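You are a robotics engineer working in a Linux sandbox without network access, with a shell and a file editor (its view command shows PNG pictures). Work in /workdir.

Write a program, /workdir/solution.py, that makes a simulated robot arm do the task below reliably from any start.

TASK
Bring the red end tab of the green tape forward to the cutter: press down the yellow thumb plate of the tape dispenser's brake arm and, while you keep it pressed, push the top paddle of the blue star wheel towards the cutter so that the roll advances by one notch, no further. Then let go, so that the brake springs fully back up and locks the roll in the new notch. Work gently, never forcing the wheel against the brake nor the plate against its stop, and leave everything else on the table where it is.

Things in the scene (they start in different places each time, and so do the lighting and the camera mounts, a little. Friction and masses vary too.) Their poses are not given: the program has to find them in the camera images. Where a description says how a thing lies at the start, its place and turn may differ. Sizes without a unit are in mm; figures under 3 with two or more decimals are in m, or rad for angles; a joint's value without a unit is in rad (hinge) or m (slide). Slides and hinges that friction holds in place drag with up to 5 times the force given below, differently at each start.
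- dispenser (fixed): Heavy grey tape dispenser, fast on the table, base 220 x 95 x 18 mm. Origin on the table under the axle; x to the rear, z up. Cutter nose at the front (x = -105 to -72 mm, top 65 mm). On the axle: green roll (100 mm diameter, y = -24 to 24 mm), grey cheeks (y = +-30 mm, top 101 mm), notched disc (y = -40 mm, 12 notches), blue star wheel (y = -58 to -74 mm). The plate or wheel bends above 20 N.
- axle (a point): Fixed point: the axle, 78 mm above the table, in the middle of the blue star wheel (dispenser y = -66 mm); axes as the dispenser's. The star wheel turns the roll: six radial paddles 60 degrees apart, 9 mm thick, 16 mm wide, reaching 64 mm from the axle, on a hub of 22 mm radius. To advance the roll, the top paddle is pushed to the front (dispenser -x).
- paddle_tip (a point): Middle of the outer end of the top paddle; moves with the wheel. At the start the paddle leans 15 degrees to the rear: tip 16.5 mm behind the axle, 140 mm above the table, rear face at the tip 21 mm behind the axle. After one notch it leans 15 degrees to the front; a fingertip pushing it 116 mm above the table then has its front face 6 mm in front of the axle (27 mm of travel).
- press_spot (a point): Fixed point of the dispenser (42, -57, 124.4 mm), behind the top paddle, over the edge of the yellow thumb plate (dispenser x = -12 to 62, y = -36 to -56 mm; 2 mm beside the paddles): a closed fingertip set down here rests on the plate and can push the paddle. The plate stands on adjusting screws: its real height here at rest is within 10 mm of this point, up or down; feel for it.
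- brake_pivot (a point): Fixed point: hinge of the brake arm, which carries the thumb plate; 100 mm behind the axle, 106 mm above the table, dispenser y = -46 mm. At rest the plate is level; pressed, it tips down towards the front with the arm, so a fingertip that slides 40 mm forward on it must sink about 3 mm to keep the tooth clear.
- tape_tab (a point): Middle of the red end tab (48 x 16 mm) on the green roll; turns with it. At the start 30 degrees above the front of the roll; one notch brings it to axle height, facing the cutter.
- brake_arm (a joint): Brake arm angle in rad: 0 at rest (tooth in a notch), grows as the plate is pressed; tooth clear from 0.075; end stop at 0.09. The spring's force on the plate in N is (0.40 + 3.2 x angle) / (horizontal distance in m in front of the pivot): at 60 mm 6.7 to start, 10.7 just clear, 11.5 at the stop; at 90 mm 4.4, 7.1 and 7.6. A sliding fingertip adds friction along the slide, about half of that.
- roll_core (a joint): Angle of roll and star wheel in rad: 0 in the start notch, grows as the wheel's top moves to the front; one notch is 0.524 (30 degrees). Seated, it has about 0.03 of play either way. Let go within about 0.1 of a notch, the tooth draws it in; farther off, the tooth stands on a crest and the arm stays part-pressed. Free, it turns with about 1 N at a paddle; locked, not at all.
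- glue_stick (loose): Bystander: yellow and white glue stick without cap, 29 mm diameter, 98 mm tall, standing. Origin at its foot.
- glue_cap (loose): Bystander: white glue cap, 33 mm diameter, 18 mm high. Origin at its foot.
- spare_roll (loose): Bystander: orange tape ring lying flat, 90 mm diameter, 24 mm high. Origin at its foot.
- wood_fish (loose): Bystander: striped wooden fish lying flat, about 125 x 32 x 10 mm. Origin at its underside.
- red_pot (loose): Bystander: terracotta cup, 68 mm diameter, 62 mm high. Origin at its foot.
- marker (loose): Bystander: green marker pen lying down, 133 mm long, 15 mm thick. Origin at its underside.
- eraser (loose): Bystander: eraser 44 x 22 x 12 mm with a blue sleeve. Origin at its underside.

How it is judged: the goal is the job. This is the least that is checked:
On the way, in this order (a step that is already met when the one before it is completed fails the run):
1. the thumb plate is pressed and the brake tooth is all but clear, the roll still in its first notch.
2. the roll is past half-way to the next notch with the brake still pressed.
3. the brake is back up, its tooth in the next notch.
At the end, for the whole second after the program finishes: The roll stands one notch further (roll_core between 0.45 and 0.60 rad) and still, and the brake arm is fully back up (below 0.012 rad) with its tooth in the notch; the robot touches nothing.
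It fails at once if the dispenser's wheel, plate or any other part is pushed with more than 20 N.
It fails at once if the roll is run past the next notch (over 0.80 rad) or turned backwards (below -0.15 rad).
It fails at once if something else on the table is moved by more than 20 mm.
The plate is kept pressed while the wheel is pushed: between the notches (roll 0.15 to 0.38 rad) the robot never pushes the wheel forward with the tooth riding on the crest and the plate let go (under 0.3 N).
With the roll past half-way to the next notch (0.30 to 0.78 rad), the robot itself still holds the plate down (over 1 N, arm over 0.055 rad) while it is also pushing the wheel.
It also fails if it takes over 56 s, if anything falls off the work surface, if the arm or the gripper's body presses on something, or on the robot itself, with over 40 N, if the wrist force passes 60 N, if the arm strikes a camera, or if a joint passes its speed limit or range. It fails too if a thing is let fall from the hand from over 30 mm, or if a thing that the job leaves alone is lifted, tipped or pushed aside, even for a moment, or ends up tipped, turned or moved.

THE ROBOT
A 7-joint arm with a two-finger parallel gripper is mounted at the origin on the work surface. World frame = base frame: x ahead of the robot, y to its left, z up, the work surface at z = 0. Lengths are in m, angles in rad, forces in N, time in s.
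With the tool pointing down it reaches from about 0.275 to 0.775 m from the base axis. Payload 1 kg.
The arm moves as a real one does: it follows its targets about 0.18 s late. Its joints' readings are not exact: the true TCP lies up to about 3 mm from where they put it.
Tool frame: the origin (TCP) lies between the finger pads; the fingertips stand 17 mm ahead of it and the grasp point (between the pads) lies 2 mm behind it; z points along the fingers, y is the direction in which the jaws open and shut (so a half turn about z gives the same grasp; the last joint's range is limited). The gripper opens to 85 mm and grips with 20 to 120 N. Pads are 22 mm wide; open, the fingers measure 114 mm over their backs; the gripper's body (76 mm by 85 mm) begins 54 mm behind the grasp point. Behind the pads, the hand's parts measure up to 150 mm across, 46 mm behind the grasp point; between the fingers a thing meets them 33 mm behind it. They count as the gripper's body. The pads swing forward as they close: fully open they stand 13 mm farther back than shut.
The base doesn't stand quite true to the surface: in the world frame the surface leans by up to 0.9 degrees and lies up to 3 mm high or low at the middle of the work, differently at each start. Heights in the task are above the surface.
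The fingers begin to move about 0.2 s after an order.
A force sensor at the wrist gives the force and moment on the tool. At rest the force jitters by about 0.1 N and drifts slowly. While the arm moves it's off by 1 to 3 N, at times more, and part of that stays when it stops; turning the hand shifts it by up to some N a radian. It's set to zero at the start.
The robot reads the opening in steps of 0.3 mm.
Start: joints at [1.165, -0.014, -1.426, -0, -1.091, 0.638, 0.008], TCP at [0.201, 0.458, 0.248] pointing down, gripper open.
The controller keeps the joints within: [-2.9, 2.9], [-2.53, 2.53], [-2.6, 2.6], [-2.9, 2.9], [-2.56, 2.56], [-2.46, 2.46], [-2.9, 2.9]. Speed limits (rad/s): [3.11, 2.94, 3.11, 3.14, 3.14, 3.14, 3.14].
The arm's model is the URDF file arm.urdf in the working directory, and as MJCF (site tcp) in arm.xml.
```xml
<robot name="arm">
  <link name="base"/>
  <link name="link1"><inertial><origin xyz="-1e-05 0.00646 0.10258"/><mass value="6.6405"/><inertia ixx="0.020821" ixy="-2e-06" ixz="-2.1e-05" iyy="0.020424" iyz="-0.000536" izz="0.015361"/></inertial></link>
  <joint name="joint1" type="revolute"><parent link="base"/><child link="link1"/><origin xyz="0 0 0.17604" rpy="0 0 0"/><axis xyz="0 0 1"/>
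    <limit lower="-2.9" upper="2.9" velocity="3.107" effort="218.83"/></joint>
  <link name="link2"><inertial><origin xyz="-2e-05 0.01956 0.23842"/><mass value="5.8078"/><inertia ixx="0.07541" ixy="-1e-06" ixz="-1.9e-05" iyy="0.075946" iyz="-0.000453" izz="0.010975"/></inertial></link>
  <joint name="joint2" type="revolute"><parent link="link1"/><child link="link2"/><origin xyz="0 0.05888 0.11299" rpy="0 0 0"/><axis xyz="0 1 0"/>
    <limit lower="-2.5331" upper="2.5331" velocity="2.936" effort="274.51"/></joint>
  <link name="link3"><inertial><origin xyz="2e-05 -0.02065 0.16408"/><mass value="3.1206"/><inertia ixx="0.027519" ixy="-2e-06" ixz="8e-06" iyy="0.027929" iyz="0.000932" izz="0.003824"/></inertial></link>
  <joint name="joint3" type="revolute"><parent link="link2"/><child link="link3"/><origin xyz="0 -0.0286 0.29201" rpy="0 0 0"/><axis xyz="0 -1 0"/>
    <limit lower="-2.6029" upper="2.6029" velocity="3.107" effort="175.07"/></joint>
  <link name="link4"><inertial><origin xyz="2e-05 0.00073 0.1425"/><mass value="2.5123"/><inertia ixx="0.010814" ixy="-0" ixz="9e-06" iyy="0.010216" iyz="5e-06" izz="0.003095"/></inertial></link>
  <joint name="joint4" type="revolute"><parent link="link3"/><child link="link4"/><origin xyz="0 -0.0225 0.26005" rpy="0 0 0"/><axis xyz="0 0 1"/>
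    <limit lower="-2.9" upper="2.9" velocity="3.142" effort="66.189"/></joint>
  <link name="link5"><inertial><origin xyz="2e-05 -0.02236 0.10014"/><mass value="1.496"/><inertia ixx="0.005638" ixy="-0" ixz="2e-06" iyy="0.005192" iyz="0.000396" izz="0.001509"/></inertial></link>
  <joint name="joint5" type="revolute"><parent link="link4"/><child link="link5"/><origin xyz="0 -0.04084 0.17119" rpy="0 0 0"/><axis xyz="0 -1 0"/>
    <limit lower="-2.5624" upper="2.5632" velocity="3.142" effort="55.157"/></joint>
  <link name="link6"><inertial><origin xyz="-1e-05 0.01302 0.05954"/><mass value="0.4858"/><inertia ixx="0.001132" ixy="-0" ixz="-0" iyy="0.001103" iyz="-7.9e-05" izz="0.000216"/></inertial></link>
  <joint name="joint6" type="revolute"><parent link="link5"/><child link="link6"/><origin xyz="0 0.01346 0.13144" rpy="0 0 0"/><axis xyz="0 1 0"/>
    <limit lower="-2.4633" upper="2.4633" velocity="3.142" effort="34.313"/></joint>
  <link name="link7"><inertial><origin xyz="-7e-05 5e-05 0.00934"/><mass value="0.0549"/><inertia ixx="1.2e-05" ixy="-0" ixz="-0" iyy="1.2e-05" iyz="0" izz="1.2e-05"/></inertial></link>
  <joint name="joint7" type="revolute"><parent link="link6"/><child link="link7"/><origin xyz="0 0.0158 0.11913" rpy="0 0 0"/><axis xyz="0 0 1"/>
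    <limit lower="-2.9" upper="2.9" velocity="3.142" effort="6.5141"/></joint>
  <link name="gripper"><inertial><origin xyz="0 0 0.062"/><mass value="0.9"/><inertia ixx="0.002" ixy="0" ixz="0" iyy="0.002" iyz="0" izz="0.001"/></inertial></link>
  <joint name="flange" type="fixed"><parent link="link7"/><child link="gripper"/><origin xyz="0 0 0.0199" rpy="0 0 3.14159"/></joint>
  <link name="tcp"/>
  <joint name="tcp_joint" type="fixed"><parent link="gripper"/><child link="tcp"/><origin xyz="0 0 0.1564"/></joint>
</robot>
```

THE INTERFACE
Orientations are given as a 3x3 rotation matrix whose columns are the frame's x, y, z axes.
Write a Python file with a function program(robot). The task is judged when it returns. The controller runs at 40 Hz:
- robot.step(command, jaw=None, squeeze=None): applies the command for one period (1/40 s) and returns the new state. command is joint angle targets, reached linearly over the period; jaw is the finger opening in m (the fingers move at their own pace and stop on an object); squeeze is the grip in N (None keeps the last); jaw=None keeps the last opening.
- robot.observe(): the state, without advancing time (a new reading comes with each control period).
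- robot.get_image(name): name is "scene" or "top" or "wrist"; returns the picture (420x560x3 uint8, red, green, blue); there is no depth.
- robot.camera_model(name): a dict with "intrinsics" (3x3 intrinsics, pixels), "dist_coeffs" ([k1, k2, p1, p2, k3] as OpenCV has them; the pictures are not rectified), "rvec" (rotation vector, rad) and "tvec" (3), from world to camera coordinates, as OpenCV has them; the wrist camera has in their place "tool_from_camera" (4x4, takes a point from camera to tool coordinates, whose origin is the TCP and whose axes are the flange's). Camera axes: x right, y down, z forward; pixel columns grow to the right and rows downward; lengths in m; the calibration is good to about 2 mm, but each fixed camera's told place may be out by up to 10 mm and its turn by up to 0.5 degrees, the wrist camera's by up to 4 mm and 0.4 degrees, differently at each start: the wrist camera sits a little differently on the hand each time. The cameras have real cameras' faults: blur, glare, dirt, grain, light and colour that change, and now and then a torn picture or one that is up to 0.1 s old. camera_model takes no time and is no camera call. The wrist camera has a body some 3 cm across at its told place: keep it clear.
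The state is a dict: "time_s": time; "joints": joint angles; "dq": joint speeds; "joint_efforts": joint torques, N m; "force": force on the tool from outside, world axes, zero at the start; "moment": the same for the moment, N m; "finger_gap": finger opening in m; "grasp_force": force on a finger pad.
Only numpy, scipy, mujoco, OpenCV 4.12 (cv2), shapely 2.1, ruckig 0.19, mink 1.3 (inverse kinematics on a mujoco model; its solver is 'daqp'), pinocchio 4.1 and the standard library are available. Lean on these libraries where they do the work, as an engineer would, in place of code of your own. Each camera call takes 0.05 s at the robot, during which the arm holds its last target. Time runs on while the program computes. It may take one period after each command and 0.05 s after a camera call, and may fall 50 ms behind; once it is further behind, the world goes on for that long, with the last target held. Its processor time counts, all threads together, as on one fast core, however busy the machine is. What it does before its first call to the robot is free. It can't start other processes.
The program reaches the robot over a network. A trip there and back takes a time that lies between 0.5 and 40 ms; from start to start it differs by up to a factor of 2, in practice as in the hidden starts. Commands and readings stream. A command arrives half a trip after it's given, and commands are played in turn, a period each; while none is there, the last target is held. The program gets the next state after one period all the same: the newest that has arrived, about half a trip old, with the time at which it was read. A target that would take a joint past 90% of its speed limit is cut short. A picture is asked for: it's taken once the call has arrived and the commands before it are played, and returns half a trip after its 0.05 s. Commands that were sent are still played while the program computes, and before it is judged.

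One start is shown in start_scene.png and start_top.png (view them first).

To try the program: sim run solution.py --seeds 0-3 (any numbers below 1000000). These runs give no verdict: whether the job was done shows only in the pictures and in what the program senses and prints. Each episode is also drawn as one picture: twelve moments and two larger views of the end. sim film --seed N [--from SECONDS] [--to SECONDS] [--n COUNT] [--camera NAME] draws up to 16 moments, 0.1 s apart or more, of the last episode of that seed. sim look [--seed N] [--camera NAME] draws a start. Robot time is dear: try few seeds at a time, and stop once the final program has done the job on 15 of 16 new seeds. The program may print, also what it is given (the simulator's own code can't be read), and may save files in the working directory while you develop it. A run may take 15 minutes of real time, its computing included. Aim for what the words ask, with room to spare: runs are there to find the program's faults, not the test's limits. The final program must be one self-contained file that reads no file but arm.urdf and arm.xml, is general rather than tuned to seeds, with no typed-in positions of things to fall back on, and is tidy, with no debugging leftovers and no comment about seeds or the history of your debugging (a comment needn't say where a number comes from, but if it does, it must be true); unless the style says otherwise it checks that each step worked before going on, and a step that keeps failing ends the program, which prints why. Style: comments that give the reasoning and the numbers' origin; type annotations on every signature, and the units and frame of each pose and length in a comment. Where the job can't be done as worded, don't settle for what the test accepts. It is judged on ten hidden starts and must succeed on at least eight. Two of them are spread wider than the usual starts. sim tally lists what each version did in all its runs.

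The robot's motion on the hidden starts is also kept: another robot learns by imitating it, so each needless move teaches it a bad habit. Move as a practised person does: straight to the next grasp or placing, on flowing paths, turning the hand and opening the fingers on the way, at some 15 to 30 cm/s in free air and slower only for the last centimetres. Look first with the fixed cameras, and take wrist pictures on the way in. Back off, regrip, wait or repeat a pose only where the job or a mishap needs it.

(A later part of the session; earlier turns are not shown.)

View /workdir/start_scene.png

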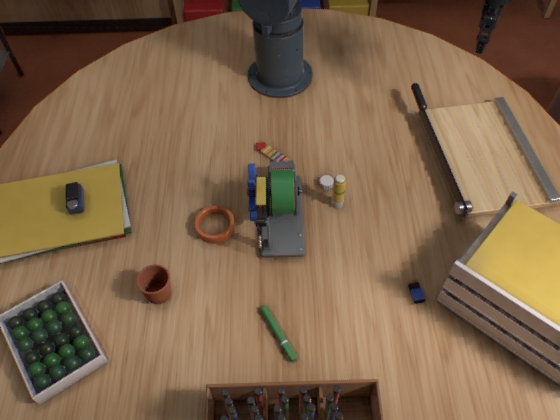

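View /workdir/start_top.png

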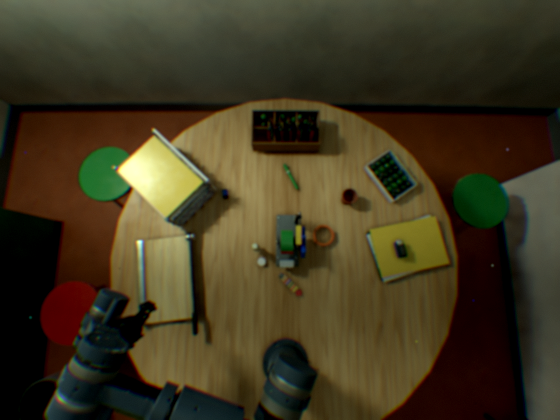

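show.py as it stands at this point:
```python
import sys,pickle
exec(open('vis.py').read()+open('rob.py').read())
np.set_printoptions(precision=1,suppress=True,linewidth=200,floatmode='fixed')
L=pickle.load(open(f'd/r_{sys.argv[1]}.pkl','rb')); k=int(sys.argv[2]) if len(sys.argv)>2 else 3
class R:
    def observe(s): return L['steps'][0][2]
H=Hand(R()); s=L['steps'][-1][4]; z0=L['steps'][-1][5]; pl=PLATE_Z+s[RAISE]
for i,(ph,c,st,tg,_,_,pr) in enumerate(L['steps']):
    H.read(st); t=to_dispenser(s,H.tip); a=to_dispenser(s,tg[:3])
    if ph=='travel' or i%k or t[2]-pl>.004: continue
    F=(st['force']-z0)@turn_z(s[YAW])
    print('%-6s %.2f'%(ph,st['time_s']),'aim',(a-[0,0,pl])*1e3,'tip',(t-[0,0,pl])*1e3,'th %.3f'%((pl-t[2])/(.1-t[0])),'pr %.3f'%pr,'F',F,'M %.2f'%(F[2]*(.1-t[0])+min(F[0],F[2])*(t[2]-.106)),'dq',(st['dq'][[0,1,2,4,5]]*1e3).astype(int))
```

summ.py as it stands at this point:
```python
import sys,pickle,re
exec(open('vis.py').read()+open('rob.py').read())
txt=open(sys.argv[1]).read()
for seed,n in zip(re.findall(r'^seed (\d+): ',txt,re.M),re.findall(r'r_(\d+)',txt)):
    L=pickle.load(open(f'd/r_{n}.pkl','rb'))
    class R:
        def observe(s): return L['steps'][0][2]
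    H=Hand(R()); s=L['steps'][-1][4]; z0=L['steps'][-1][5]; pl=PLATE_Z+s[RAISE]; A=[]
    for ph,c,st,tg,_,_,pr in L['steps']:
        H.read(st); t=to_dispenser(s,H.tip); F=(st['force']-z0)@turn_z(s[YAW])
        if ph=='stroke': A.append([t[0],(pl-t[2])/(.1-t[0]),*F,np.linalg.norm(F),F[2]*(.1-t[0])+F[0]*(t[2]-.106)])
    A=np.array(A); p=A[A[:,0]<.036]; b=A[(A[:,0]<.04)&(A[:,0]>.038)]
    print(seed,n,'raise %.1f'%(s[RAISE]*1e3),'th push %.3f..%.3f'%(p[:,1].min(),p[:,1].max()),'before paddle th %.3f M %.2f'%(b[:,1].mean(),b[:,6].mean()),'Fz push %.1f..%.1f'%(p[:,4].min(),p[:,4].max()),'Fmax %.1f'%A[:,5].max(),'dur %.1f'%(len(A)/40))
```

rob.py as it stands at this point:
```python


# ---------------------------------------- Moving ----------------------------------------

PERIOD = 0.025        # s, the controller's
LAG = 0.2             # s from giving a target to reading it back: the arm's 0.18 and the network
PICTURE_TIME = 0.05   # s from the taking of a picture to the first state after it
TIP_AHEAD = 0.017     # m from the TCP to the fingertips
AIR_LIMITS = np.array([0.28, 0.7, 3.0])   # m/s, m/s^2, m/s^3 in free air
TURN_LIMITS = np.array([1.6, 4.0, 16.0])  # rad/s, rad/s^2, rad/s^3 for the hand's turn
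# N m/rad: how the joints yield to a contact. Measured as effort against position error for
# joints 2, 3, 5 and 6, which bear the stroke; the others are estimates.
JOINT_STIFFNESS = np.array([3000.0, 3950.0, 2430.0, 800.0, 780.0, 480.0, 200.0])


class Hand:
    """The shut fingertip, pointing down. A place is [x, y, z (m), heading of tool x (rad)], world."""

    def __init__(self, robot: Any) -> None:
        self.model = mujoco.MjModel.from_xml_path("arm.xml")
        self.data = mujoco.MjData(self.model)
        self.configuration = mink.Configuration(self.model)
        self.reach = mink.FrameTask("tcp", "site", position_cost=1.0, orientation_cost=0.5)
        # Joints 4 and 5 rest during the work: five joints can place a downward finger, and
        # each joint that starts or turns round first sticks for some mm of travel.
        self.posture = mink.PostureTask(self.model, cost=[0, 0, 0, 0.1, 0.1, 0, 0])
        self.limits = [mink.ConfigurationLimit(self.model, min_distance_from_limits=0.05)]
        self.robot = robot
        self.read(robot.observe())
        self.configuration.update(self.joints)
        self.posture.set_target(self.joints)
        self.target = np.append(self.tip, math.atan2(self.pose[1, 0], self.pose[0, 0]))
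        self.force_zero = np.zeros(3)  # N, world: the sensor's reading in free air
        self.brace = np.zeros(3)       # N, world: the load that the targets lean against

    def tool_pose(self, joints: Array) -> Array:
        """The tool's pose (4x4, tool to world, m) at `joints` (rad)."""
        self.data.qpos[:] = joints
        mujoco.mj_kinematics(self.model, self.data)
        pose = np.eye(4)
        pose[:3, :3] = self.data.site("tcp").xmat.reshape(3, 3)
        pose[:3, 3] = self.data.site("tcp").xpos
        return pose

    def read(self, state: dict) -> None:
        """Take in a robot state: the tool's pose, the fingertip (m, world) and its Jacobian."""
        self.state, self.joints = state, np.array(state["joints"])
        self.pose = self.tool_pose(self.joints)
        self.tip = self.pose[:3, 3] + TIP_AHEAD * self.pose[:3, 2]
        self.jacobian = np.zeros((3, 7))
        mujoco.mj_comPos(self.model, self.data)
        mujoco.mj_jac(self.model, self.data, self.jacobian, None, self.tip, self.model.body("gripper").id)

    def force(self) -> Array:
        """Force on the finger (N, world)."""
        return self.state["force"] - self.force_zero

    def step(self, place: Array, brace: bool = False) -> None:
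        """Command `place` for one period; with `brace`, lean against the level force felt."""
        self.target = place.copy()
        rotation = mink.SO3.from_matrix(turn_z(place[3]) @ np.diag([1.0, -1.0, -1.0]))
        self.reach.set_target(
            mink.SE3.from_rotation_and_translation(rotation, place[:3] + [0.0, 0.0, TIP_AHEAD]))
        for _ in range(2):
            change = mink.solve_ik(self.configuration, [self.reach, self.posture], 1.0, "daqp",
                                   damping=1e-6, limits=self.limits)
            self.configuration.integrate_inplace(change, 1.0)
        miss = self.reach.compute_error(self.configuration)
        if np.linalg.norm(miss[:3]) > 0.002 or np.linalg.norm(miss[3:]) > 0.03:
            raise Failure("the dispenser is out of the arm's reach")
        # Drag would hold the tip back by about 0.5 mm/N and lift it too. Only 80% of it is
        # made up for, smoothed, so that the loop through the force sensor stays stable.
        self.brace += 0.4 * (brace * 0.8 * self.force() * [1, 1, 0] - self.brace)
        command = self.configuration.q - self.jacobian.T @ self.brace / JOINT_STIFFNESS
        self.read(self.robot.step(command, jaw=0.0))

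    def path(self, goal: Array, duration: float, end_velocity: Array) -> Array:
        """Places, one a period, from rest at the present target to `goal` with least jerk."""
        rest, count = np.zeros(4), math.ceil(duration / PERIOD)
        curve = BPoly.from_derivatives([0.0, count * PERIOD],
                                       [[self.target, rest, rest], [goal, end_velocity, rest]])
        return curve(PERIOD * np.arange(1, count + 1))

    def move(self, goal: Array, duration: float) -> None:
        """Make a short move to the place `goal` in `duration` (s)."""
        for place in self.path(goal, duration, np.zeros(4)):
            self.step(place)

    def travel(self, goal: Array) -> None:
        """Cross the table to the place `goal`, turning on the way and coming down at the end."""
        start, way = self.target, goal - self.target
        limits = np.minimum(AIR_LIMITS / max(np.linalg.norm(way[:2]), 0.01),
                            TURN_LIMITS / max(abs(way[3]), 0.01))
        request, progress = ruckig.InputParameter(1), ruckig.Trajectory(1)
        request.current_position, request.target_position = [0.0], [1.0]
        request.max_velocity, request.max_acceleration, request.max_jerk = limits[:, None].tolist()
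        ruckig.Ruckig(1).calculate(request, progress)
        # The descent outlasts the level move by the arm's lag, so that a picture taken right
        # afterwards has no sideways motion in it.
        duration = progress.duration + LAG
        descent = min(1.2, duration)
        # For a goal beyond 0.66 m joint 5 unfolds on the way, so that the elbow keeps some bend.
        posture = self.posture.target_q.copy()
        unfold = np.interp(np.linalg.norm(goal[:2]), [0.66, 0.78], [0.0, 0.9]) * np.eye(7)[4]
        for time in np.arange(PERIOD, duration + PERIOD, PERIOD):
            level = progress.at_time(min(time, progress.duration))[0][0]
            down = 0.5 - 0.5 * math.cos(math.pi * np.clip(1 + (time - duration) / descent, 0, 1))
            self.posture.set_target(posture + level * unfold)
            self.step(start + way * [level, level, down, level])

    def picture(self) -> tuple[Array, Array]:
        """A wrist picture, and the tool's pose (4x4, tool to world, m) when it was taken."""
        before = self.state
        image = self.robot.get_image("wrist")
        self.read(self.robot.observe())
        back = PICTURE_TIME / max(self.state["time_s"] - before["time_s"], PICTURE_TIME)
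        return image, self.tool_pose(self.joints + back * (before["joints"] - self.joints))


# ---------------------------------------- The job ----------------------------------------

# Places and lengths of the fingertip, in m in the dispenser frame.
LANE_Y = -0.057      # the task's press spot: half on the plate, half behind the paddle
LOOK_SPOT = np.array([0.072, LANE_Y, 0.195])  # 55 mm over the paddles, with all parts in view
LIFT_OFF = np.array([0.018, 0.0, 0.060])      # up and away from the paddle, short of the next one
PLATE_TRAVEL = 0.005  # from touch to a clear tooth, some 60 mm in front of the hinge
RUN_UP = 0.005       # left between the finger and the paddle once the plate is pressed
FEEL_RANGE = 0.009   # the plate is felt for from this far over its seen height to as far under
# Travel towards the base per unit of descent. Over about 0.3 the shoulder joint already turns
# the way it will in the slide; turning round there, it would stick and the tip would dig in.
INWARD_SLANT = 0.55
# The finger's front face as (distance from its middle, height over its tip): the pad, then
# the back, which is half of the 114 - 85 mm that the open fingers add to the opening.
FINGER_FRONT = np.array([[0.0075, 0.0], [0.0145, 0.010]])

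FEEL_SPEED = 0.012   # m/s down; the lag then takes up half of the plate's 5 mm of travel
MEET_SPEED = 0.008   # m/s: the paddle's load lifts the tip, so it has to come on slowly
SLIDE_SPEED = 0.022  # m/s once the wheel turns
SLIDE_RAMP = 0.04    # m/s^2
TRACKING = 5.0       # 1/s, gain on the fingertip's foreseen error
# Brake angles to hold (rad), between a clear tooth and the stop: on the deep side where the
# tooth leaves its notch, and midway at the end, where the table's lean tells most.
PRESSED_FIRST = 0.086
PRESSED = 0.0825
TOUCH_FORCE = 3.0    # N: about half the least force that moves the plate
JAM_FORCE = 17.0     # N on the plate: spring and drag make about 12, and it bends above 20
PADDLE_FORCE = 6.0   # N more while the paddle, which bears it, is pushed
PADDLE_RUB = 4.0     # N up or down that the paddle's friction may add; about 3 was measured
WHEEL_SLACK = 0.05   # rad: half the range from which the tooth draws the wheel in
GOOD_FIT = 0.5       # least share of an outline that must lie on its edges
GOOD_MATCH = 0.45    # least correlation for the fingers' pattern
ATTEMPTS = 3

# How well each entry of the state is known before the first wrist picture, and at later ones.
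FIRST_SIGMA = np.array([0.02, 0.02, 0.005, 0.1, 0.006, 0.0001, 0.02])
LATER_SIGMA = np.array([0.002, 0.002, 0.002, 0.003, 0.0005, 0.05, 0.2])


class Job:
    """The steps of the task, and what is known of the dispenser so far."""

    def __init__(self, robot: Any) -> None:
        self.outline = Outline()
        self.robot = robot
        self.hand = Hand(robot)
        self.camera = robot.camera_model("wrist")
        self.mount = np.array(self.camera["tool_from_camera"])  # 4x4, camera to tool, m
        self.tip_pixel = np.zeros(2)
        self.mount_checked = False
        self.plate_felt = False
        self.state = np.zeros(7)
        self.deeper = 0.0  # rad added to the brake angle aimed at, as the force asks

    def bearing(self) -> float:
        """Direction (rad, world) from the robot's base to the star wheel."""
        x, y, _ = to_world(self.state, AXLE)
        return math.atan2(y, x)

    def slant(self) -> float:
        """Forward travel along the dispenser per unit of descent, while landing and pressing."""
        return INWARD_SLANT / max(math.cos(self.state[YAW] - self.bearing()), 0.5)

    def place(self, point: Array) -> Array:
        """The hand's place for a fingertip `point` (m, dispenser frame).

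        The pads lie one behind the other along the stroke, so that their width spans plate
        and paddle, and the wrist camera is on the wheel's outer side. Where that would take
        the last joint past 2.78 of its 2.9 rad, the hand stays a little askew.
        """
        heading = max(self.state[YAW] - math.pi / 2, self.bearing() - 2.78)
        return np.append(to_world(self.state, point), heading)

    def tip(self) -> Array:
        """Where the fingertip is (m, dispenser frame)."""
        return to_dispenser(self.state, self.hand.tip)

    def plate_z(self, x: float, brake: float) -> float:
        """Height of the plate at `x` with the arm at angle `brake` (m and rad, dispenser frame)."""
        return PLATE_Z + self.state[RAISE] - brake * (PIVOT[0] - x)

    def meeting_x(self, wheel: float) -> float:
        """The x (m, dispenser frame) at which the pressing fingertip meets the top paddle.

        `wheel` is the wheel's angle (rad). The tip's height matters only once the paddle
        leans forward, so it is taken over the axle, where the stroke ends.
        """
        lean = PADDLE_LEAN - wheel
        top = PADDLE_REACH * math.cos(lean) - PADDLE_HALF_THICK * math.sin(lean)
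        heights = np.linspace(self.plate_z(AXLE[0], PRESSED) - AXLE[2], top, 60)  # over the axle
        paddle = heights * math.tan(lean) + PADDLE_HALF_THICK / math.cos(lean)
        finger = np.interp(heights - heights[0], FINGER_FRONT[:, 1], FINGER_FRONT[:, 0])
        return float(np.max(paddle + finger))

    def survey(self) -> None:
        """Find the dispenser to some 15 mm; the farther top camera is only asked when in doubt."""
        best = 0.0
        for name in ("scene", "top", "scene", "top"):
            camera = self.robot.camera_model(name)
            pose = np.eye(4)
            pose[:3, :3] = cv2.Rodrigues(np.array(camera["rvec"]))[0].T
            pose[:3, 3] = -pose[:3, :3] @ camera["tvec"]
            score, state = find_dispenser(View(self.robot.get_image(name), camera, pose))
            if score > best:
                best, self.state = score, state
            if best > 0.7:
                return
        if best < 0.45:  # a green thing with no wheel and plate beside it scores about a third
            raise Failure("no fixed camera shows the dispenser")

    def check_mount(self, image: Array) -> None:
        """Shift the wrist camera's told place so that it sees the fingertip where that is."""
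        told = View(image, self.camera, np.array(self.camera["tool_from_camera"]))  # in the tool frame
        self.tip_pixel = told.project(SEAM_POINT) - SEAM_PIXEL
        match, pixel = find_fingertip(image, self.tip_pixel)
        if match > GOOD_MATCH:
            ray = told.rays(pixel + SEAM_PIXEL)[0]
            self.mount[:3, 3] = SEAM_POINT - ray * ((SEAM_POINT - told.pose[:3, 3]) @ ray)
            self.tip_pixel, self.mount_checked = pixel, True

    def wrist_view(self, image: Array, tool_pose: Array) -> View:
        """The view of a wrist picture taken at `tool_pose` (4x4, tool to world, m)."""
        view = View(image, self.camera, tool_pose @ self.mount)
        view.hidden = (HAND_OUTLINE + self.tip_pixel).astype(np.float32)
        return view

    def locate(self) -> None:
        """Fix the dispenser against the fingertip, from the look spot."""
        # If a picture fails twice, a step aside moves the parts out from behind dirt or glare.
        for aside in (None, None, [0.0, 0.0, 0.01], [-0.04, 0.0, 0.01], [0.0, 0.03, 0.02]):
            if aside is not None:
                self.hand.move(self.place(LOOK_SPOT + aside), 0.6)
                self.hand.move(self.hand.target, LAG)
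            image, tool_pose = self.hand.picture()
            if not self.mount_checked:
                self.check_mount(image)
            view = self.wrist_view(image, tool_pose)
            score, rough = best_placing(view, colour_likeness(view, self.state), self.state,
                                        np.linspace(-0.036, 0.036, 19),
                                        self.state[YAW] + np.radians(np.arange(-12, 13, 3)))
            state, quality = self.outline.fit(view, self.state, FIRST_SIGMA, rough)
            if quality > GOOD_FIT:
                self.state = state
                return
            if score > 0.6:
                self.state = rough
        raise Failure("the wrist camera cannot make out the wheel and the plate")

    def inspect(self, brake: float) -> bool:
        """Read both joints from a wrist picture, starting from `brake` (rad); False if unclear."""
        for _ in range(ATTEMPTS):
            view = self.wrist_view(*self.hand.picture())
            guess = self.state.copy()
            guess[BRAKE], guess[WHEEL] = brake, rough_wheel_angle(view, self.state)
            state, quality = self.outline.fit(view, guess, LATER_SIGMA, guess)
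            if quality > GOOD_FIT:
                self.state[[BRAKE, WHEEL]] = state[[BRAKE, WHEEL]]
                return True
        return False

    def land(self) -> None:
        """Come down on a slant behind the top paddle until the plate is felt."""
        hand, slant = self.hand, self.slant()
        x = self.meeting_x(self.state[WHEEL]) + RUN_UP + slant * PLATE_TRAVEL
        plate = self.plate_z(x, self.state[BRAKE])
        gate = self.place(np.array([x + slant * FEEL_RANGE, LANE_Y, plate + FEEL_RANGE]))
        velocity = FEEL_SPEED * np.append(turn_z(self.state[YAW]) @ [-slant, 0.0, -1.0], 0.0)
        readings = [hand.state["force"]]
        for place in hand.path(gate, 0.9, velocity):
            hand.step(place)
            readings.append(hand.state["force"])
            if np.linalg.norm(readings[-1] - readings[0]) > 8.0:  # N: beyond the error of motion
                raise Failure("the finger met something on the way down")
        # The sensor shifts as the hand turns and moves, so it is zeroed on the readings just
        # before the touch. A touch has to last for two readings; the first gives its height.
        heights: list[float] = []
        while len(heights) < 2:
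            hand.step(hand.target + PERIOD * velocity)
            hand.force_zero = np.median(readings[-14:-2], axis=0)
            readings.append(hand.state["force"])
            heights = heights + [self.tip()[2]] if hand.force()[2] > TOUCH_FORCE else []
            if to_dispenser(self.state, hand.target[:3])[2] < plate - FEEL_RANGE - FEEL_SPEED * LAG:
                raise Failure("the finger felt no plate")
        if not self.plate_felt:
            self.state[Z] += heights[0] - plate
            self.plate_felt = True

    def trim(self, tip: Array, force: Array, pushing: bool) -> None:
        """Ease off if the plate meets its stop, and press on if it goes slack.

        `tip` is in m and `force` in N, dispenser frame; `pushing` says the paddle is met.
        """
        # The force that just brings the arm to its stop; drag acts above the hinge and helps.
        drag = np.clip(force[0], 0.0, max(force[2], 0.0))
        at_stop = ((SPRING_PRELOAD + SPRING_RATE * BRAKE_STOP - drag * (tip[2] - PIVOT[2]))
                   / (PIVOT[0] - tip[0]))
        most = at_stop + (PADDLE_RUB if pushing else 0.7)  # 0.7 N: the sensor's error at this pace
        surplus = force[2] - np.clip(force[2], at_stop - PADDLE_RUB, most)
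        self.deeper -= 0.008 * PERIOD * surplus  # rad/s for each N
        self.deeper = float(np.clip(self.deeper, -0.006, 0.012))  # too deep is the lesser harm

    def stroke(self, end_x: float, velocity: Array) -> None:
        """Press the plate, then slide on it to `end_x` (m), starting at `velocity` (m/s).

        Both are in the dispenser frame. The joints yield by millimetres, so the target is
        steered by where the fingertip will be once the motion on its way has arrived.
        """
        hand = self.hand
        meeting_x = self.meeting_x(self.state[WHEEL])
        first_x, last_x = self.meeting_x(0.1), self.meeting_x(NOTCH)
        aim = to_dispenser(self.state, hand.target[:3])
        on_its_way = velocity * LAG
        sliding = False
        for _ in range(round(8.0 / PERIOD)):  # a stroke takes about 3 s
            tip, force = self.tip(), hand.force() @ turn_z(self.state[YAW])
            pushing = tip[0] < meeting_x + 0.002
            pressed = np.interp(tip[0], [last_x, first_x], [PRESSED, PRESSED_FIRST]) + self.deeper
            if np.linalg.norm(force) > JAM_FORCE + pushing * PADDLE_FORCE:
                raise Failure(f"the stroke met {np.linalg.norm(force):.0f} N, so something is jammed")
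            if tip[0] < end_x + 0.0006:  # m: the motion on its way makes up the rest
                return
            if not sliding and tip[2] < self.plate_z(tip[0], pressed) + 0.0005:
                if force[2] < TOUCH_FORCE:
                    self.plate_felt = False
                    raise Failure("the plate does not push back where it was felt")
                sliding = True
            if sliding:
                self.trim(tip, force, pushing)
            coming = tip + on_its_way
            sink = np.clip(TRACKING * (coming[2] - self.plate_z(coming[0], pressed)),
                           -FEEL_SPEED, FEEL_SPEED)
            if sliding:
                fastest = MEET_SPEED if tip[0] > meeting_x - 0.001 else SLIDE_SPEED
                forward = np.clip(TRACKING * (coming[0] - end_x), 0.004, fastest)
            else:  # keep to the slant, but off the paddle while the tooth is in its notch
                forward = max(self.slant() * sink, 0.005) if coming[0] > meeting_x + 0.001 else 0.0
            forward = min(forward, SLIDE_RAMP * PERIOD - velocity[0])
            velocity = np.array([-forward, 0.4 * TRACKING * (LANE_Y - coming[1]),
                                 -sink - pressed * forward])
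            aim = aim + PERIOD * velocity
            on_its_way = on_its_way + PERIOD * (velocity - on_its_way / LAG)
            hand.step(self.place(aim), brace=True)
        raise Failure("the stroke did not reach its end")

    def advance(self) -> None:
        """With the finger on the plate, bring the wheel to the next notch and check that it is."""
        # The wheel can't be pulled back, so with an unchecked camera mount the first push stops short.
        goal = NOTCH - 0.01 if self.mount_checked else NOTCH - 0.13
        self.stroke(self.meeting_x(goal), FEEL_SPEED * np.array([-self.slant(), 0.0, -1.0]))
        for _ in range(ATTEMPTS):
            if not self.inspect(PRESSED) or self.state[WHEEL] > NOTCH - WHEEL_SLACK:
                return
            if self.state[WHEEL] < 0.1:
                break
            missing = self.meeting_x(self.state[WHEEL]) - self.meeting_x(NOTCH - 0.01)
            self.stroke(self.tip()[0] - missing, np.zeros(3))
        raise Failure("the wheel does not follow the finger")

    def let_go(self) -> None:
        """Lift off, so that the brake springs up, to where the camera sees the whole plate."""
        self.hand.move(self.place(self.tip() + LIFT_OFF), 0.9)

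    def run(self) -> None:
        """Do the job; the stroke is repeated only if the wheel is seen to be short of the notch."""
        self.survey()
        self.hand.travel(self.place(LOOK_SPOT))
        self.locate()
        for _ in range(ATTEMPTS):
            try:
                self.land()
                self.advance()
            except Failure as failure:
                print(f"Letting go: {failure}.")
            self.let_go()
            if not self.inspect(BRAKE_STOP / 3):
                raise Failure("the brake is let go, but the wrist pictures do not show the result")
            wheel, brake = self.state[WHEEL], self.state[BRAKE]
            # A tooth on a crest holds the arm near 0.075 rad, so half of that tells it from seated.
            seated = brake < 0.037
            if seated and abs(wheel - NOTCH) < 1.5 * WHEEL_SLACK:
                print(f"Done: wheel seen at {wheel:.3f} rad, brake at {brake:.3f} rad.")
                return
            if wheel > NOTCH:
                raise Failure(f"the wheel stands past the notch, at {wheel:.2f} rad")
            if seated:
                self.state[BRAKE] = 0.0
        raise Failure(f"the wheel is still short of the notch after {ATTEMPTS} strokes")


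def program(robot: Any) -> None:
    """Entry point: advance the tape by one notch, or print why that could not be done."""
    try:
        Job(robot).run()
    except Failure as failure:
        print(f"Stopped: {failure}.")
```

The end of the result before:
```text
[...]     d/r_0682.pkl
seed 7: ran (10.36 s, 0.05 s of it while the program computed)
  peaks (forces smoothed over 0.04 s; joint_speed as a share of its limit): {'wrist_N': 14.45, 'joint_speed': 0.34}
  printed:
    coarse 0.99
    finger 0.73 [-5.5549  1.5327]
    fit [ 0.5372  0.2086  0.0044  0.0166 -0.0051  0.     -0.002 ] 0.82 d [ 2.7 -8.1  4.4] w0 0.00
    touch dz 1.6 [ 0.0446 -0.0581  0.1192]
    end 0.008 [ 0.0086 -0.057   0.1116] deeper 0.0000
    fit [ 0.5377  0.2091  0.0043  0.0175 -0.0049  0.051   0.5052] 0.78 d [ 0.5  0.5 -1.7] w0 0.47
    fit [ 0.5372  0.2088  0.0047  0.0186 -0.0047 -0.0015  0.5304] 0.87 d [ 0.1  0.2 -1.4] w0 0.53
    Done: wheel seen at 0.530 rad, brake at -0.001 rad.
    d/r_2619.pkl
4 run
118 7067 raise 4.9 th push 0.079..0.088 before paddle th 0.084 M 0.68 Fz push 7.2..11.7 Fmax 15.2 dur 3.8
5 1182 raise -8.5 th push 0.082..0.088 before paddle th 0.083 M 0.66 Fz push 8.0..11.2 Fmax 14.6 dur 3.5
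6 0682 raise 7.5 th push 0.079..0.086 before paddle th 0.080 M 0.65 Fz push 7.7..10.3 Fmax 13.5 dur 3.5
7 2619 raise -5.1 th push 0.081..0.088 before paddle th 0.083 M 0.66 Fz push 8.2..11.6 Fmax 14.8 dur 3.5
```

```bash
cd /workdir; for n in 1182 0682 2619; do cp d/r_$n.pkl d/r_k$n.pkl; done; cat vis.py rob.py dbg.py | sed 's/^LANE_Y = -0.057/LANE_Y = -0.044/; s/^ATTEMPTS = 3/ATTEMPTS = 1/' > exp.py; sim run exp.py --seeds 5-7 | grep -E 'fit|Stop|Lett'; for n in 1182 0682 2619; do python3 show.py $n 6 | cut -c1-118 | tail -n +5; echo; done; python3 - <<'E'
import pickle,cv2,numpy as np
r=[]
for f in ('1182','2619'):
    r.append(np.hstack([cv2.resize(pickle.load(open(f'd/r_{k}{f}.pkl','rb'))['imgs'][2][1][170:320,110:340,::-1],None,fx=3.5,fy=3.5,interpolation=cv2.INTER_CUBIC) for k in ('k','')]))
cv2.imwrite('m.png',np.vstack(r))
E
```

View /workdir/m.png

```text
    fit [ 0.4736  0.1506  0.0009 -0.1102 -0.0089 -0.     -0.0123] 0.8 d [-6.5  4.4  0.9] w0 0.00
    fit [ 0.4746  0.1513  0.0008 -0.1086 -0.0089  0.0903  0.078 ] 0.68 d [ 1.   0.7 -1.2] w0 0.08
    Letting go: the wheel does not follow the finger.
    fit [ 0.474   0.1509  0.0005 -0.1087 -0.0088 -0.0013 -0.0096] 0.78 d [ 0.4  0.2 -1.5] w0 -0.01
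    Stopped: the wheel is still short of the notch after 1 strokes.
    fit [ 0.5218  0.0405  0.0055 -0.2603  0.0075 -0.     -0.0139] 0.9 d [-5.5  0.1  5.5] w0 0.00
    fit [ 0.5225  0.0406  0.0054 -0.2609  0.0074  0.0827 -0.0122] 0.87 d [0.7 0.1 1.4] w0 0.05
    Letting go: the wheel does not follow the finger.
    fit [ 0.5222  0.0405  0.0058 -0.2621  0.0074 -0.0018 -0.0145] 0.9 d [ 0.5 -0.   1.7] w0 0.02
    Stopped: the wheel is still short of the notch after 1 strokes.
    fit [ 0.5373  0.2082  0.0046  0.0193 -0.0051  0.     -0.0022] 0.89 d [ 2.8 -8.4  4.6] w0 0.00
    fit [ 0.5379  0.2085  0.0043  0.0199 -0.0048  0.073   0.0051] 0.83 d [ 0.6  0.3 -1.9] w0 -0.04
    Letting go: the wheel does not follow the finger.
    fit [ 0.5375  0.2084  0.0047  0.0195 -0.0048 -0.0017  0.0005] 0.89 d [ 0.2  0.2 -1.5] w0 -0.01
    Stopped: the wheel is still short of the notch after 1 strokes.
stroke 4.78 aim [ 41.8 -44.1  -5.0] tip [ 44.3 -43.8  -1.9] th 0.034 pr 0.000 F [ 4.3 -3.8  7.9] M 0.47 dq [  4 -10 -2
stroke 4.93 aim [ 41.0 -44.1  -5.7] tip [ 44.0 -43.7  -2.8] th 0.051 pr 0.000 F [ 6.9 -4.0  8.7] M 0.53 dq [  2  -8 -2
stroke 5.08 aim [ 40.3 -44.2  -6.2] tip [ 43.3 -43.5  -3.5] th 0.062 pr 0.000 F [ 7.6 -1.5  9.5] M 0.58 dq [  4 -13 -2
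stroke 5.23 aim [ 39.5 -44.4  -6.5] tip [ 42.5 -43.5  -4.0] th 0.070 pr 0.000 F [ 8.2 -0.0 10.0] M 0.62 dq [  1 -15 -1
stroke 5.38 aim [ 38.8 -44.5  -6.8] tip [ 41.6 -43.6  -4.4] th 0.076 pr 0.000 F [8.4 1.2 9.9] M 0.62 dq [  0 -17 -17  
stroke 5.53 aim [ 37.9 -44.5  -7.0] tip [ 40.8 -43.8  -4.7] th 0.079 pr 0.000 F [ 8.4  1.3 10.0] M 0.63 dq [  1 -15 -1
stroke 5.68 aim [ 36.7 -44.6  -7.2] tip [ 39.8 -43.9  -4.9] th 0.082 pr 0.000 F [ 8.4  0.9 10.2] M 0.65 dq [  3 -22 -2
stroke 5.83 aim [ 35.5 -44.6  -7.3] tip [ 38.6 -44.0  -5.1] th 0.084 pr 0.000 F [ 8.1  0.4 10.4] M 0.67 dq [  5 -23 -3
stroke 5.98 aim [ 34.3 -44.5  -7.4] tip [ 37.4 -44.1  -5.3] th 0.085 pr 0.000 F [ 8.0  0.2 10.3] M 0.68 dq [  5 -23 -2
stroke 6.13 aim [ 33.1 -44.5  -7.5] tip [ 36.2 -44.0  -5.5] th 0.086 pr 0.000 F [8.0 0.0 9.9] M 0.66 dq [  6 -23 -29  
stroke 6.28 aim [ 31.8 -44.5  -7.6] tip [ 35.0 -44.0  -5.6] th 0.086 pr 0.000 F [ 7.7 -0.0  9.7] M 0.66 dq [  5 -23 -2
stroke 6.43 aim [ 30.0 -44.5  -7.8] tip [ 33.7 -44.0  -5.7] th 0.086 pr 0.000 F [7.7 0.1 9.6] M 0.67 dq [  7 -26 -33  
stroke 6.58 aim [ 27.2 -44.5  -8.0] tip [ 31.9 -44.0  -5.9] th 0.086 pr 0.000 F [ 7.9 -0.1  9.8] M 0.70 dq [  7 -45 -4
stroke 6.73 aim [ 23.9 -44.5  -8.3] tip [ 29.4 -44.0  -6.1] th 0.086 pr 0.000 F [ 7.7 -0.4 10.0] M 0.74 dq [ 15 -61 -6
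stroke 6.88 aim [ 20.6 -44.5  -8.5] tip [ 26.2 -44.0  -6.4] th 0.086 pr 0.000 F [7.7 0.2 9.4] M 0.72 dq [ 15 -65 -75  
stroke 7.03 aim [ 17.3 -44.5  -8.8] tip [ 22.8 -44.0  -6.7] th 0.086 pr 0.000 F [ 7.7 -0.1  9.3] M 0.74 dq [ 14 -67 -7
stroke 7.18 aim [ 14.0 -44.5  -9.0] tip [ 19.5 -44.0  -6.9] th 0.086 pr 0.000 F [ 6.9 -0.0  9.4] M 0.77 dq [ 15 -69 -7
stroke 7.33 aim [ 10.9 -44.5  -9.2] tip [ 16.1 -44.0  -7.2] th 0.086 pr 0.000 F [ 6.7 -0.0  9.0] M 0.77 dq [ 16 -66 -7
stroke 7.48 aim [  9.3 -44.5  -9.2] tip [ 13.0 -44.0  -7.5] th 0.086 pr 0.000 F [6.8 0.1 8.5] M 0.75 dq [ 10 -54 -60  
stroke 7.63 aim [  8.6 -44.5  -9.2] tip [ 11.5 -44.0  -7.4] th 0.084 pr 0.000 F [ 7.8 -0.6  8.7] M 0.79 dq [  5 -27 -2
stroke 7.78 aim [  8.0 -44.5  -9.3] tip [ 10.6 -44.0  -7.4] th 0.082 pr 0.000 F [ 7.8 -1.2  9.8] M 0.89 dq [  3 -13 -1
stroke 7.93 aim [  7.4 -44.5  -9.4] tip [ 10.0 -44.0  -7.3] th 0.082 pr 0.000 F [ 7.8 -1.3 10.3] M 0.94 dq [  5 -13 -1
let_go 8.13 aim [  7.0 -44.5  -9.5] tip [  9.2 -44.0  -7.3] th 0.081 pr 0.000 F [ 7.6 -1.2 11.4] M 1.05 dq [  2 -12 -1
let_go 8.28 aim [  8.0 -44.5  -6.1] tip [  9.0 -44.0  -7.2] th 0.079 pr 0.000 F [ 6.1 -1.6  9.2] M 0.85 dq [-1  0  0 -
let_go 8.43 aim [ 12.1 -44.4   6.2] tip [  9.0 -44.0  -7.0] th 0.077 pr 0.000 F [ 5.4 -0.5  6.0] M 0.56 dq [ 1  0 33  
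let_go 8.58 aim [ 18.2 -44.2  24.8] tip [  8.5 -44.1   1.7] th -0.019 pr 0.000 F [-0.3  0.5 -1.1] M -0.12 dq [  0   0 

stroke 5.38 aim [ 40.3 -44.0  -5.0] tip [ 42.4 -43.9  -2.2] th 0.039 pr 0.000 F [ 1.9 -2.0  7.8] M 0.50 dq [  4 -10 -2
stroke 5.53 aim [ 39.6 -44.1  -5.7] tip [ 41.9 -43.8  -3.2] th 0.056 pr 0.000 F [ 3.2 -2.4  8.6] M 0.58 dq [  0 -12 -2
stroke 5.67 aim [ 38.8 -44.1  -6.1] tip [ 41.4 -43.8  -3.9] th 0.066 pr 0.000 F [ 5.8 -2.6  8.3] M 0.61 dq [  0 -11 -2
stroke 5.83 aim [ 38.1 -44.2  -6.4] tip [ 40.9 -43.7  -4.3] th 0.073 pr 0.000 F [ 6.8 -1.3  7.9] M 0.62 dq [  5 -13 -2
stroke 5.97 aim [ 37.3 -44.2  -6.6] tip [ 39.8 -43.7  -4.7] th 0.078 pr 0.000 F [7.1 0.0 8.0] M 0.63 dq [  3 -13 -22  
stroke 6.12 aim [ 36.2 -44.3  -6.8] tip [ 38.9 -43.8  -5.0] th 0.081 pr 0.000 F [7.1 0.7 8.2] M 0.65 dq [  0 -16 -23  
stroke 6.28 aim [ 35.0 -44.3  -7.0] tip [ 37.8 -43.9  -5.2] th 0.083 pr 0.000 F [7.1 0.8 8.5] M 0.68 dq [  2 -24 -29  
stroke 6.42 aim [ 33.8 -44.3  -7.1] tip [ 36.6 -44.0  -5.4] th 0.085 pr 0.000 F [6.9 0.7 8.1] M 0.66 dq [  5 -27 -27  
stroke 6.58 aim [ 32.6 -44.3  -7.2] tip [ 35.4 -44.0  -5.5] th 0.085 pr 0.000 F [6.9 0.2 7.9] M 0.65 dq [  2 -26 -30  
stroke 6.72 aim [ 31.0 -44.3  -7.3] tip [ 34.2 -44.0  -5.6] th 0.085 pr 0.000 F [7.1 0.1 7.9] M 0.66 dq [  1 -24 -30  
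stroke 6.88 aim [ 28.6 -44.3  -7.6] tip [ 32.6 -44.0  -5.8] th 0.086 pr 0.000 F [ 7.1 -0.1  8.1] M 0.69 dq [  5 -37 -4
stroke 7.03 aim [ 25.3 -44.3  -7.8] tip [ 30.3 -44.0  -6.0] th 0.086 pr 0.000 F [ 6.8 -0.0  8.3] M 0.72 dq [ 10 -58 -6
stroke 7.17 aim [ 22.0 -44.3  -8.1] tip [ 27.3 -44.0  -6.2] th 0.085 pr 0.000 F [ 7.2 -0.2  8.5] M 0.76 dq [ 10 -68 -7
stroke 7.33 aim [ 18.7 -44.3  -8.4] tip [ 24.1 -44.0  -6.5] th 0.085 pr 0.000 F [7.1 0.2 8.6] M 0.79 dq [  9 -67 -82  
stroke 7.47 aim [ 15.4 -44.3  -8.7] tip [ 20.8 -44.0  -6.8] th 0.085 pr 0.000 F [ 7.5 -0.1  8.3] M 0.80 dq [ 10 -67 -8
stroke 7.62 aim [ 12.1 -44.3  -8.9] tip [ 17.5 -44.0  -7.0] th 0.085 pr 0.000 F [7.5 0.0 8.4] M 0.83 dq [ 11 -70 -80  
stroke 7.78 aim [  8.8 -44.3  -9.2] tip [ 14.1 -44.0  -7.3] th 0.085 pr 0.000 F [7.4 0.0 8.5] M 0.87 dq [ 10 -70 -77  
stroke 7.92 aim [  6.2 -44.3  -9.4] tip [ 10.8 -44.0  -7.6] th 0.085 pr 0.000 F [ 7.4 -0.1  8.4] M 0.89 dq [ 12 -66 -7
stroke 8.07 aim [  5.1 -44.3  -9.4] tip [  8.0 -44.0  -7.8] th 0.085 pr 0.000 F [ 6.8 -0.3  8.0] M 0.86 dq [  5 -42 -4
stroke 8.22 aim [  4.5 -44.3  -9.4] tip [  6.6 -44.0  -7.9] th 0.085 pr 0.000 F [ 6.6 -0.1  7.7] M 0.84 dq [  4 -21 -1
stroke 8.38 aim [  3.9 -44.3  -9.4] tip [  5.9 -44.0  -7.9] th 0.084 pr 0.000 F [ 6.4 -0.1  7.6] M 0.83 dq [  1 -12 -1
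let_go 8.58 aim [  3.5 -44.3  -9.3] tip [  4.9 -44.0  -8.0] th 0.084 pr 0.000 F [6.2 0.2 7.5] M 0.83 dq [  0 -11 -12  
let_go 8.73 aim [  5.0 -44.3  -4.7] tip [  4.9 -44.0  -7.9] th 0.083 pr 0.000 F [ 5.4 -0.2  6.2] M 0.68 dq [ 0 -1  0  
let_go 8.88 aim [  9.4 -44.2   8.9] tip [  5.0 -44.0  -6.8] th 0.072 pr 0.000 F [ 4.6 -0.4  5.1] M 0.57 dq [  0   1  7

stroke 4.78 aim [ 41.1 -43.7  -5.4] tip [ 43.6 -44.1  -2.4] th 0.043 pr 0.000 F [ 4.5 -5.1  8.4] M 0.52 dq [  4  -9 -2
stroke 4.93 aim [ 40.3 -43.7  -6.0] tip [ 43.0 -43.8  -3.3] th 0.057 pr 0.000 F [ 5.8 -4.5  9.2] M 0.58 dq [  2 -13 -2
stroke 5.08 aim [ 39.6 -43.8  -6.4] tip [ 42.5 -43.6  -3.8] th 0.065 pr 0.000 F [ 7.0 -2.4  9.6] M 0.62 dq [  3 -13 -2
stroke 5.23 aim [ 38.8 -43.9  -6.8] tip [ 41.7 -43.6  -4.2] th 0.072 pr 0.000 F [ 7.4 -0.6  9.7] M 0.63 dq [ -1 -14 -2
stroke 5.38 aim [ 38.1 -44.0  -7.0] tip [ 40.9 -43.6  -4.5] th 0.077 pr 0.000 F [7.6 0.7 9.8] M 0.64 dq [ -2 -13 -21  
stroke 5.53 aim [ 37.1 -44.1  -7.2] tip [ 40.0 -43.7  -4.8] th 0.080 pr 0.000 F [ 7.5  1.6 10.1] M 0.67 dq [  0 -16 -2
stroke 5.68 aim [ 35.9 -44.1  -7.4] tip [ 39.0 -43.9  -5.0] th 0.083 pr 0.000 F [7.8 1.2 9.8] M 0.66 dq [  2 -21 -31  
stroke 5.83 aim [ 34.7 -44.1  -7.5] tip [ 37.8 -44.0  -5.3] th 0.085 pr 0.000 F [ 7.4  0.9 10.0] M 0.68 dq [  4 -25 -2
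stroke 5.98 aim [ 33.5 -44.1  -7.6] tip [ 36.6 -44.1  -5.4] th 0.085 pr 0.000 F [7.4 0.2 9.9] M 0.69 dq [  2 -24 -33  
stroke 6.13 aim [ 32.3 -44.1  -7.7] tip [ 35.4 -44.1  -5.6] th 0.086 pr 0.000 F [7.3 0.1 9.7] M 0.68 dq [  3 -27 -31  
stroke 6.28 aim [ 31.0 -44.0  -7.8] tip [ 34.1 -44.0  -5.7] th 0.086 pr 0.000 F [ 7.0 -0.1  9.7] M 0.69 dq [  3 -28 -3
stroke 6.43 aim [ 29.0 -44.0  -8.0] tip [ 32.8 -44.0  -5.8] th 0.087 pr 0.000 F [7.2 0.1 9.6] M 0.70 dq [  5 -32 -37  
stroke 6.58 aim [ 26.1 -44.0  -8.2] tip [ 30.9 -44.0  -6.0] th 0.087 pr 0.000 F [7.0 0.2 9.3] M 0.69 dq [  7 -49 -61  
stroke 6.73 aim [ 22.8 -44.0  -8.5] tip [ 28.1 -44.0  -6.3] th 0.087 pr 0.000 F [ 6.6 -0.0  8.9] M 0.69 dq [ 10 -63 -8
stroke 6.88 aim [ 19.5 -44.0  -8.7] tip [ 24.8 -44.0  -6.6] th 0.088 pr 0.000 F [6.7 0.0 8.6] M 0.69 dq [ 10 -67 -89  
stroke 7.03 aim [ 16.2 -44.0  -8.9] tip [ 21.4 -44.0  -6.9] th 0.088 pr 0.000 F [5.8 0.5 8.3] M 0.69 dq [ 10 -66 -83  
stroke 7.18 aim [ 12.9 -44.0  -9.0] tip [ 18.1 -44.0  -7.2] th 0.088 pr 0.000 F [6.0 0.1 7.9] M 0.69 dq [  9 -69 -85  
stroke 7.33 aim [  9.9 -44.0  -9.2] tip [ 14.7 -44.0  -7.4] th 0.087 pr 0.000 F [6.0 0.3 7.3] M 0.66 dq [ 11 -70 -83  
stroke 7.48 aim [  8.5 -44.0  -9.2] tip [ 11.7 -44.1  -7.6] th 0.086 pr 0.000 F [5.4 0.2 7.1] M 0.66 dq [  8 -50 -59  
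stroke 7.63 aim [  7.9 -44.0  -9.1] tip [ 10.0 -44.0  -7.7] th 0.085 pr 0.000 F [5.5 0.1 7.0] M 0.66 dq [  4 -19 -24  
stroke 7.78 aim [  7.3 -44.0  -9.1] tip [  9.3 -44.0  -7.6] th 0.084 pr 0.000 F [5.5 0.1 6.9] M 0.65 dq [  0 -13 -15  
stroke 7.93 aim [  6.7 -44.0  -9.1] tip [  8.6 -44.0  -7.7] th 0.084 pr 0.000 F [5.2 0.2 6.8] M 0.65 dq [  2 -12 -10  
let_go 8.13 aim [  7.4 -44.0  -6.9] tip [  8.1 -44.0  -7.6] th 0.083 pr 0.000 F [ 4.6 -0.4  6.8] M 0.65 dq [ 0 -3 -3 -
let_go 8.28 aim [ 10.8 -44.0   3.8] tip [  8.2 -44.0  -7.4] th 0.081 pr 0.000 F [ 4.1 -0.9  6.2] M 0.59 dq [ 0  1 14  
let_go 8.43 aim [ 16.6 -44.0  21.6] tip [  8.9 -43.8   0.3] th -0.004 pr 0.000 F [ 0.3  0.1 -0.2] M -0.02 dq [  3   0
```

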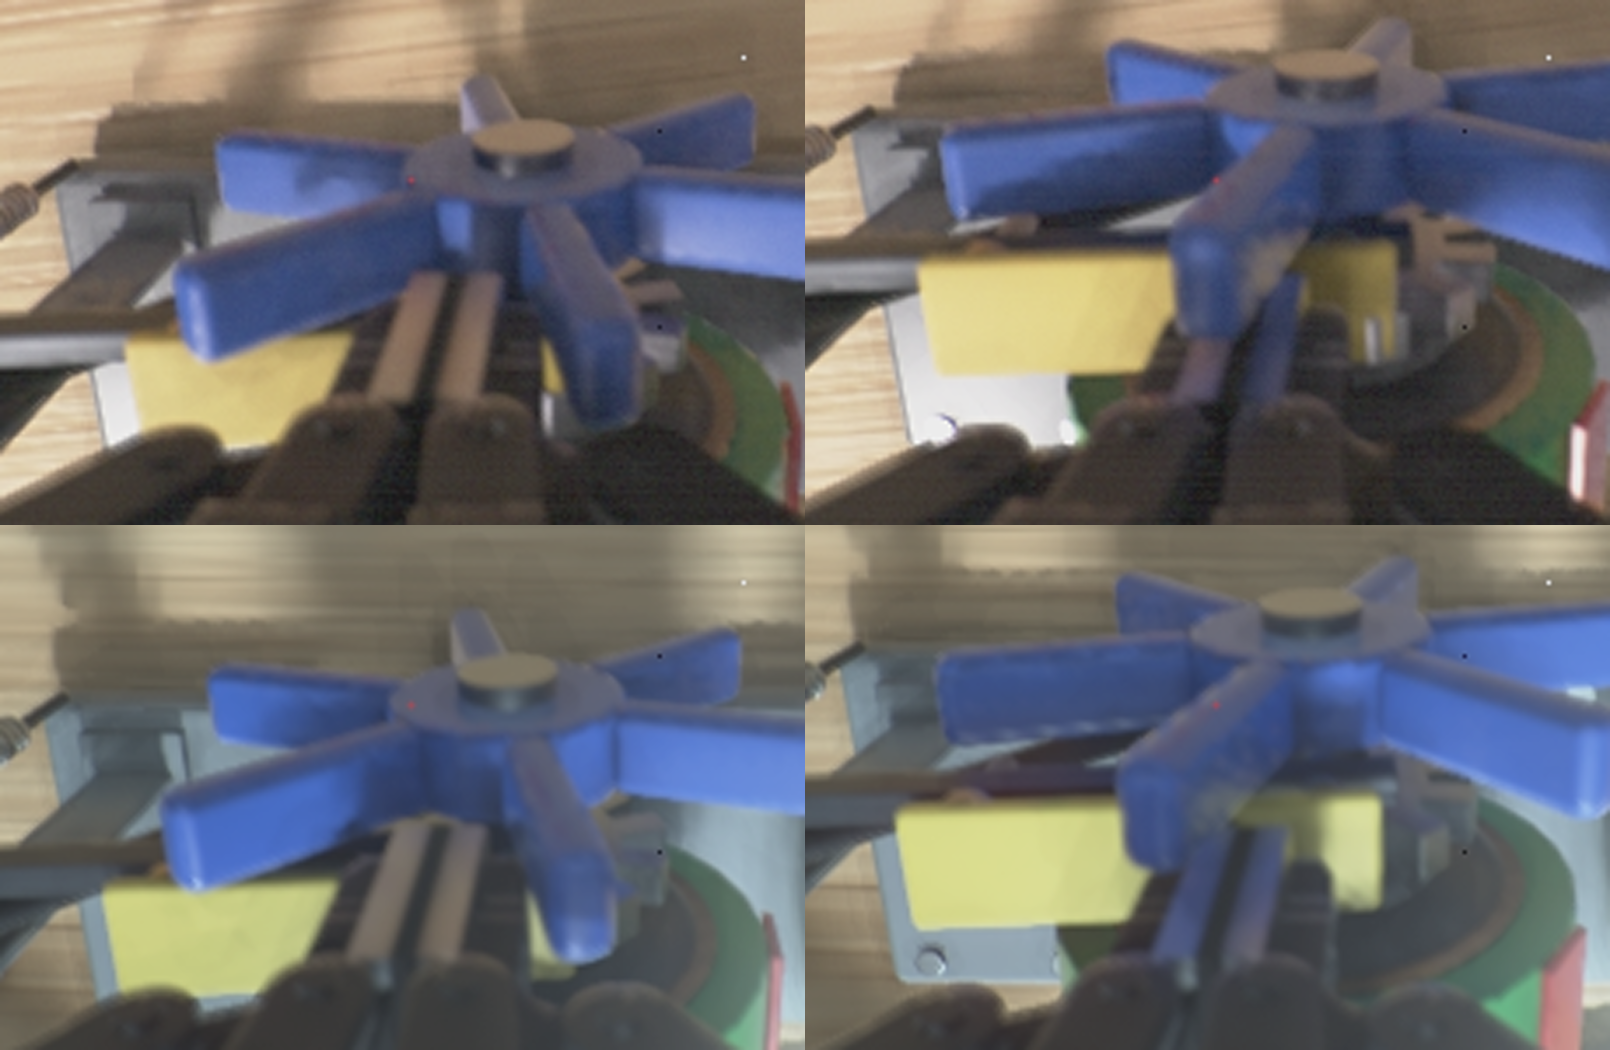

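```bash
cd /workdir; python3 - <<'E'
s=open('rob.py').read()
def rep(a,b):
    global s
    assert s.count(a)==1,(a,s.count(a)); s=s.replace(a,b)
rep("""        first_x, last_x = self.meeting_x(0.1), self.meeting_x(NOTCH)
""","""        # The fingertip's line on the pressed plate: from the tooth's leaving to the next notch.
        first_x, last_x = self.meeting_x(0.1), self.meeting_x(NOTCH)
        first_z, last_z = self.plate_z(first_x, PRESSED_FIRST), self.plate_z(last_x, PRESSED)
        slope = (first_z - last_z) / (first_x - last_x)

        def over_line(point: Array) -> float:
            \"\"\"Height (m) of `point` (m, dispenser frame) over that line, as trimmed.\"\"\"
            line = first_z + (point[0] - first_x) * (slope if point[0] < first_x else PRESSED_FIRST)
            return point[2] - line + self.deeper * (PIVOT[0] - point[0])

""")
rep("""            pressed = np.interp(tip[0], [last_x, first_x], [PRESSED, PRESSED_FIRST]) + self.deeper
""","")
rep("tip[2] < self.plate_z(tip[0], pressed) + 0.0005","over_line(tip) < 0.0005")
rep("""np.clip(TRACKING * (coming[2] - self.plate_z(coming[0], pressed)),
                           -FEEL_SPEED, FEEL_SPEED)""","np.clip(TRACKING * over_line(coming), -FEEL_SPEED, FEEL_SPEED)")
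rep("-sink - pressed * forward","-sink - slope * forward")
open('rob.py','w').write(s)
E
cat vis.py rob.py dbg.py | sed 's/^GOOD_MATCH = 0.45/GOOD_MATCH = 2.0/' > exp.py; sim run exp.py --seeds 1 > o.txt; grep -v drawn o.txt
cat vis.py rob.py dbg.py > exp2.py; cat >> exp2.py <<'E'
_adv = Job.advance; _n = [0]
def adv2(self):
    _n[0] += 1
    if _n[0] > 1: return _adv(self)
    self.stroke(self.meeting_x(0.27), FEEL_SPEED * np.array([-self.slant(), 0.0, -1.0])); raise Failure('injected')
Job.advance = adv2
E
sim run exp2.py --seeds 0 | tee -a o.txt | grep -v drawn; python3 summ.py o.txt
```

```text
seed 1: ran (12.21 s)
  peaks (forces smoothed over 0.04 s; joint_speed as a share of its limit): {'wrist_N': 16.37, 'joint_speed': 0.24}
  printed:
    coarse 0.97
    finger 0.73 [-8.5568  3.7817]
    fit [ 0.5646 -0.0842  0.0014  0.0491  0.0068 -0.     -0.0145] 0.95 d [-8.9  2.2  1.4] w0 0.00
    touch dz -0.5 [ 0.044  -0.0571  0.1311]
    end 0.0117 [ 0.0123 -0.057   0.1242] deeper -0.0060
    fit [ 0.5647 -0.0835  0.0008  0.0519  0.0069  0.0651  0.3082] 0.9 d [ 0.1  0.7 -0.1] w0 0.26
    end 0.0006 [ 0.0011 -0.0569  0.1234] deeper -0.0060
    fit [ 0.565  -0.0833  0.0008  0.0515  0.007   0.072   0.4967] 0.85 d [ 0.3  0.9 -0.1] w0 0.47
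    fit [ 0.5646 -0.0839  0.0008  0.0505  0.0068 -0.0137  0.5109] 0.98 d [-0.   0.3 -0.1] w0 0.47
    Done: wheel seen at 0.511 rad, brake at -0.014 rad.
    d/r_8833.pkl
1 run
seed 0: ran (15.67 s, 0.06 s of it while the program computed)
  peaks (forces smoothed over 0.04 s; joint_speed as a share of its limit): {'wrist_N': 14.48, 'joint_speed': 0.24}
  printed:
    coarse 0.99
    finger 0.73 [-0.3096  6.0282]
    fit [ 0.6042  0.0263  0.0025 -0.1241 -0.006  -0.     -0.0018] 0.84 d [ 5.1 -1.9  2.5] w0 0.00
    touch dz -0.2 [ 0.0434 -0.0573  0.1183]
    end 0.0187 [ 0.0192 -0.0571  0.1115] deeper 0.0000
    Letting go: injected.
    fit [ 0.6043  0.0267  0.0035 -0.1231 -0.0062  0.0988  0.3017] 0.78 d [0.2 0.4 1.1] w0 0.29
    touch dz 0.0 [ 0.0274 -0.0576  0.1132]
    end 0.0083 [ 0.0089 -0.0572  0.1107] deeper 0.0000
    fit [ 0.6042  0.0271  0.0038 -0.1211 -0.006   0.0957  0.5042] 0.77 d [0.  0.8 1.5] w0 0.47
    fit [ 0.6043  0.0266  0.0041 -0.1236 -0.0061  0.0202  0.5304] 0.86 d [0.1 0.3 1.8] w0 0.50
    Done: wheel seen at 0.530 rad, brake at 0.020 rad.
    d/r_1866.pkl
1 run
1 8833 raise 6.8 th push 0.079..0.083 before paddle th 0.082 M 0.72 Fz push 6.6..12.9 Fmax 17.0 dur 4.3
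0 1866 raise -6.0 th push 0.069..0.087 before paddle th 0.080 M 0.67 Fz push 1.7..11.2 Fmax 14.8 dur 5.7
```

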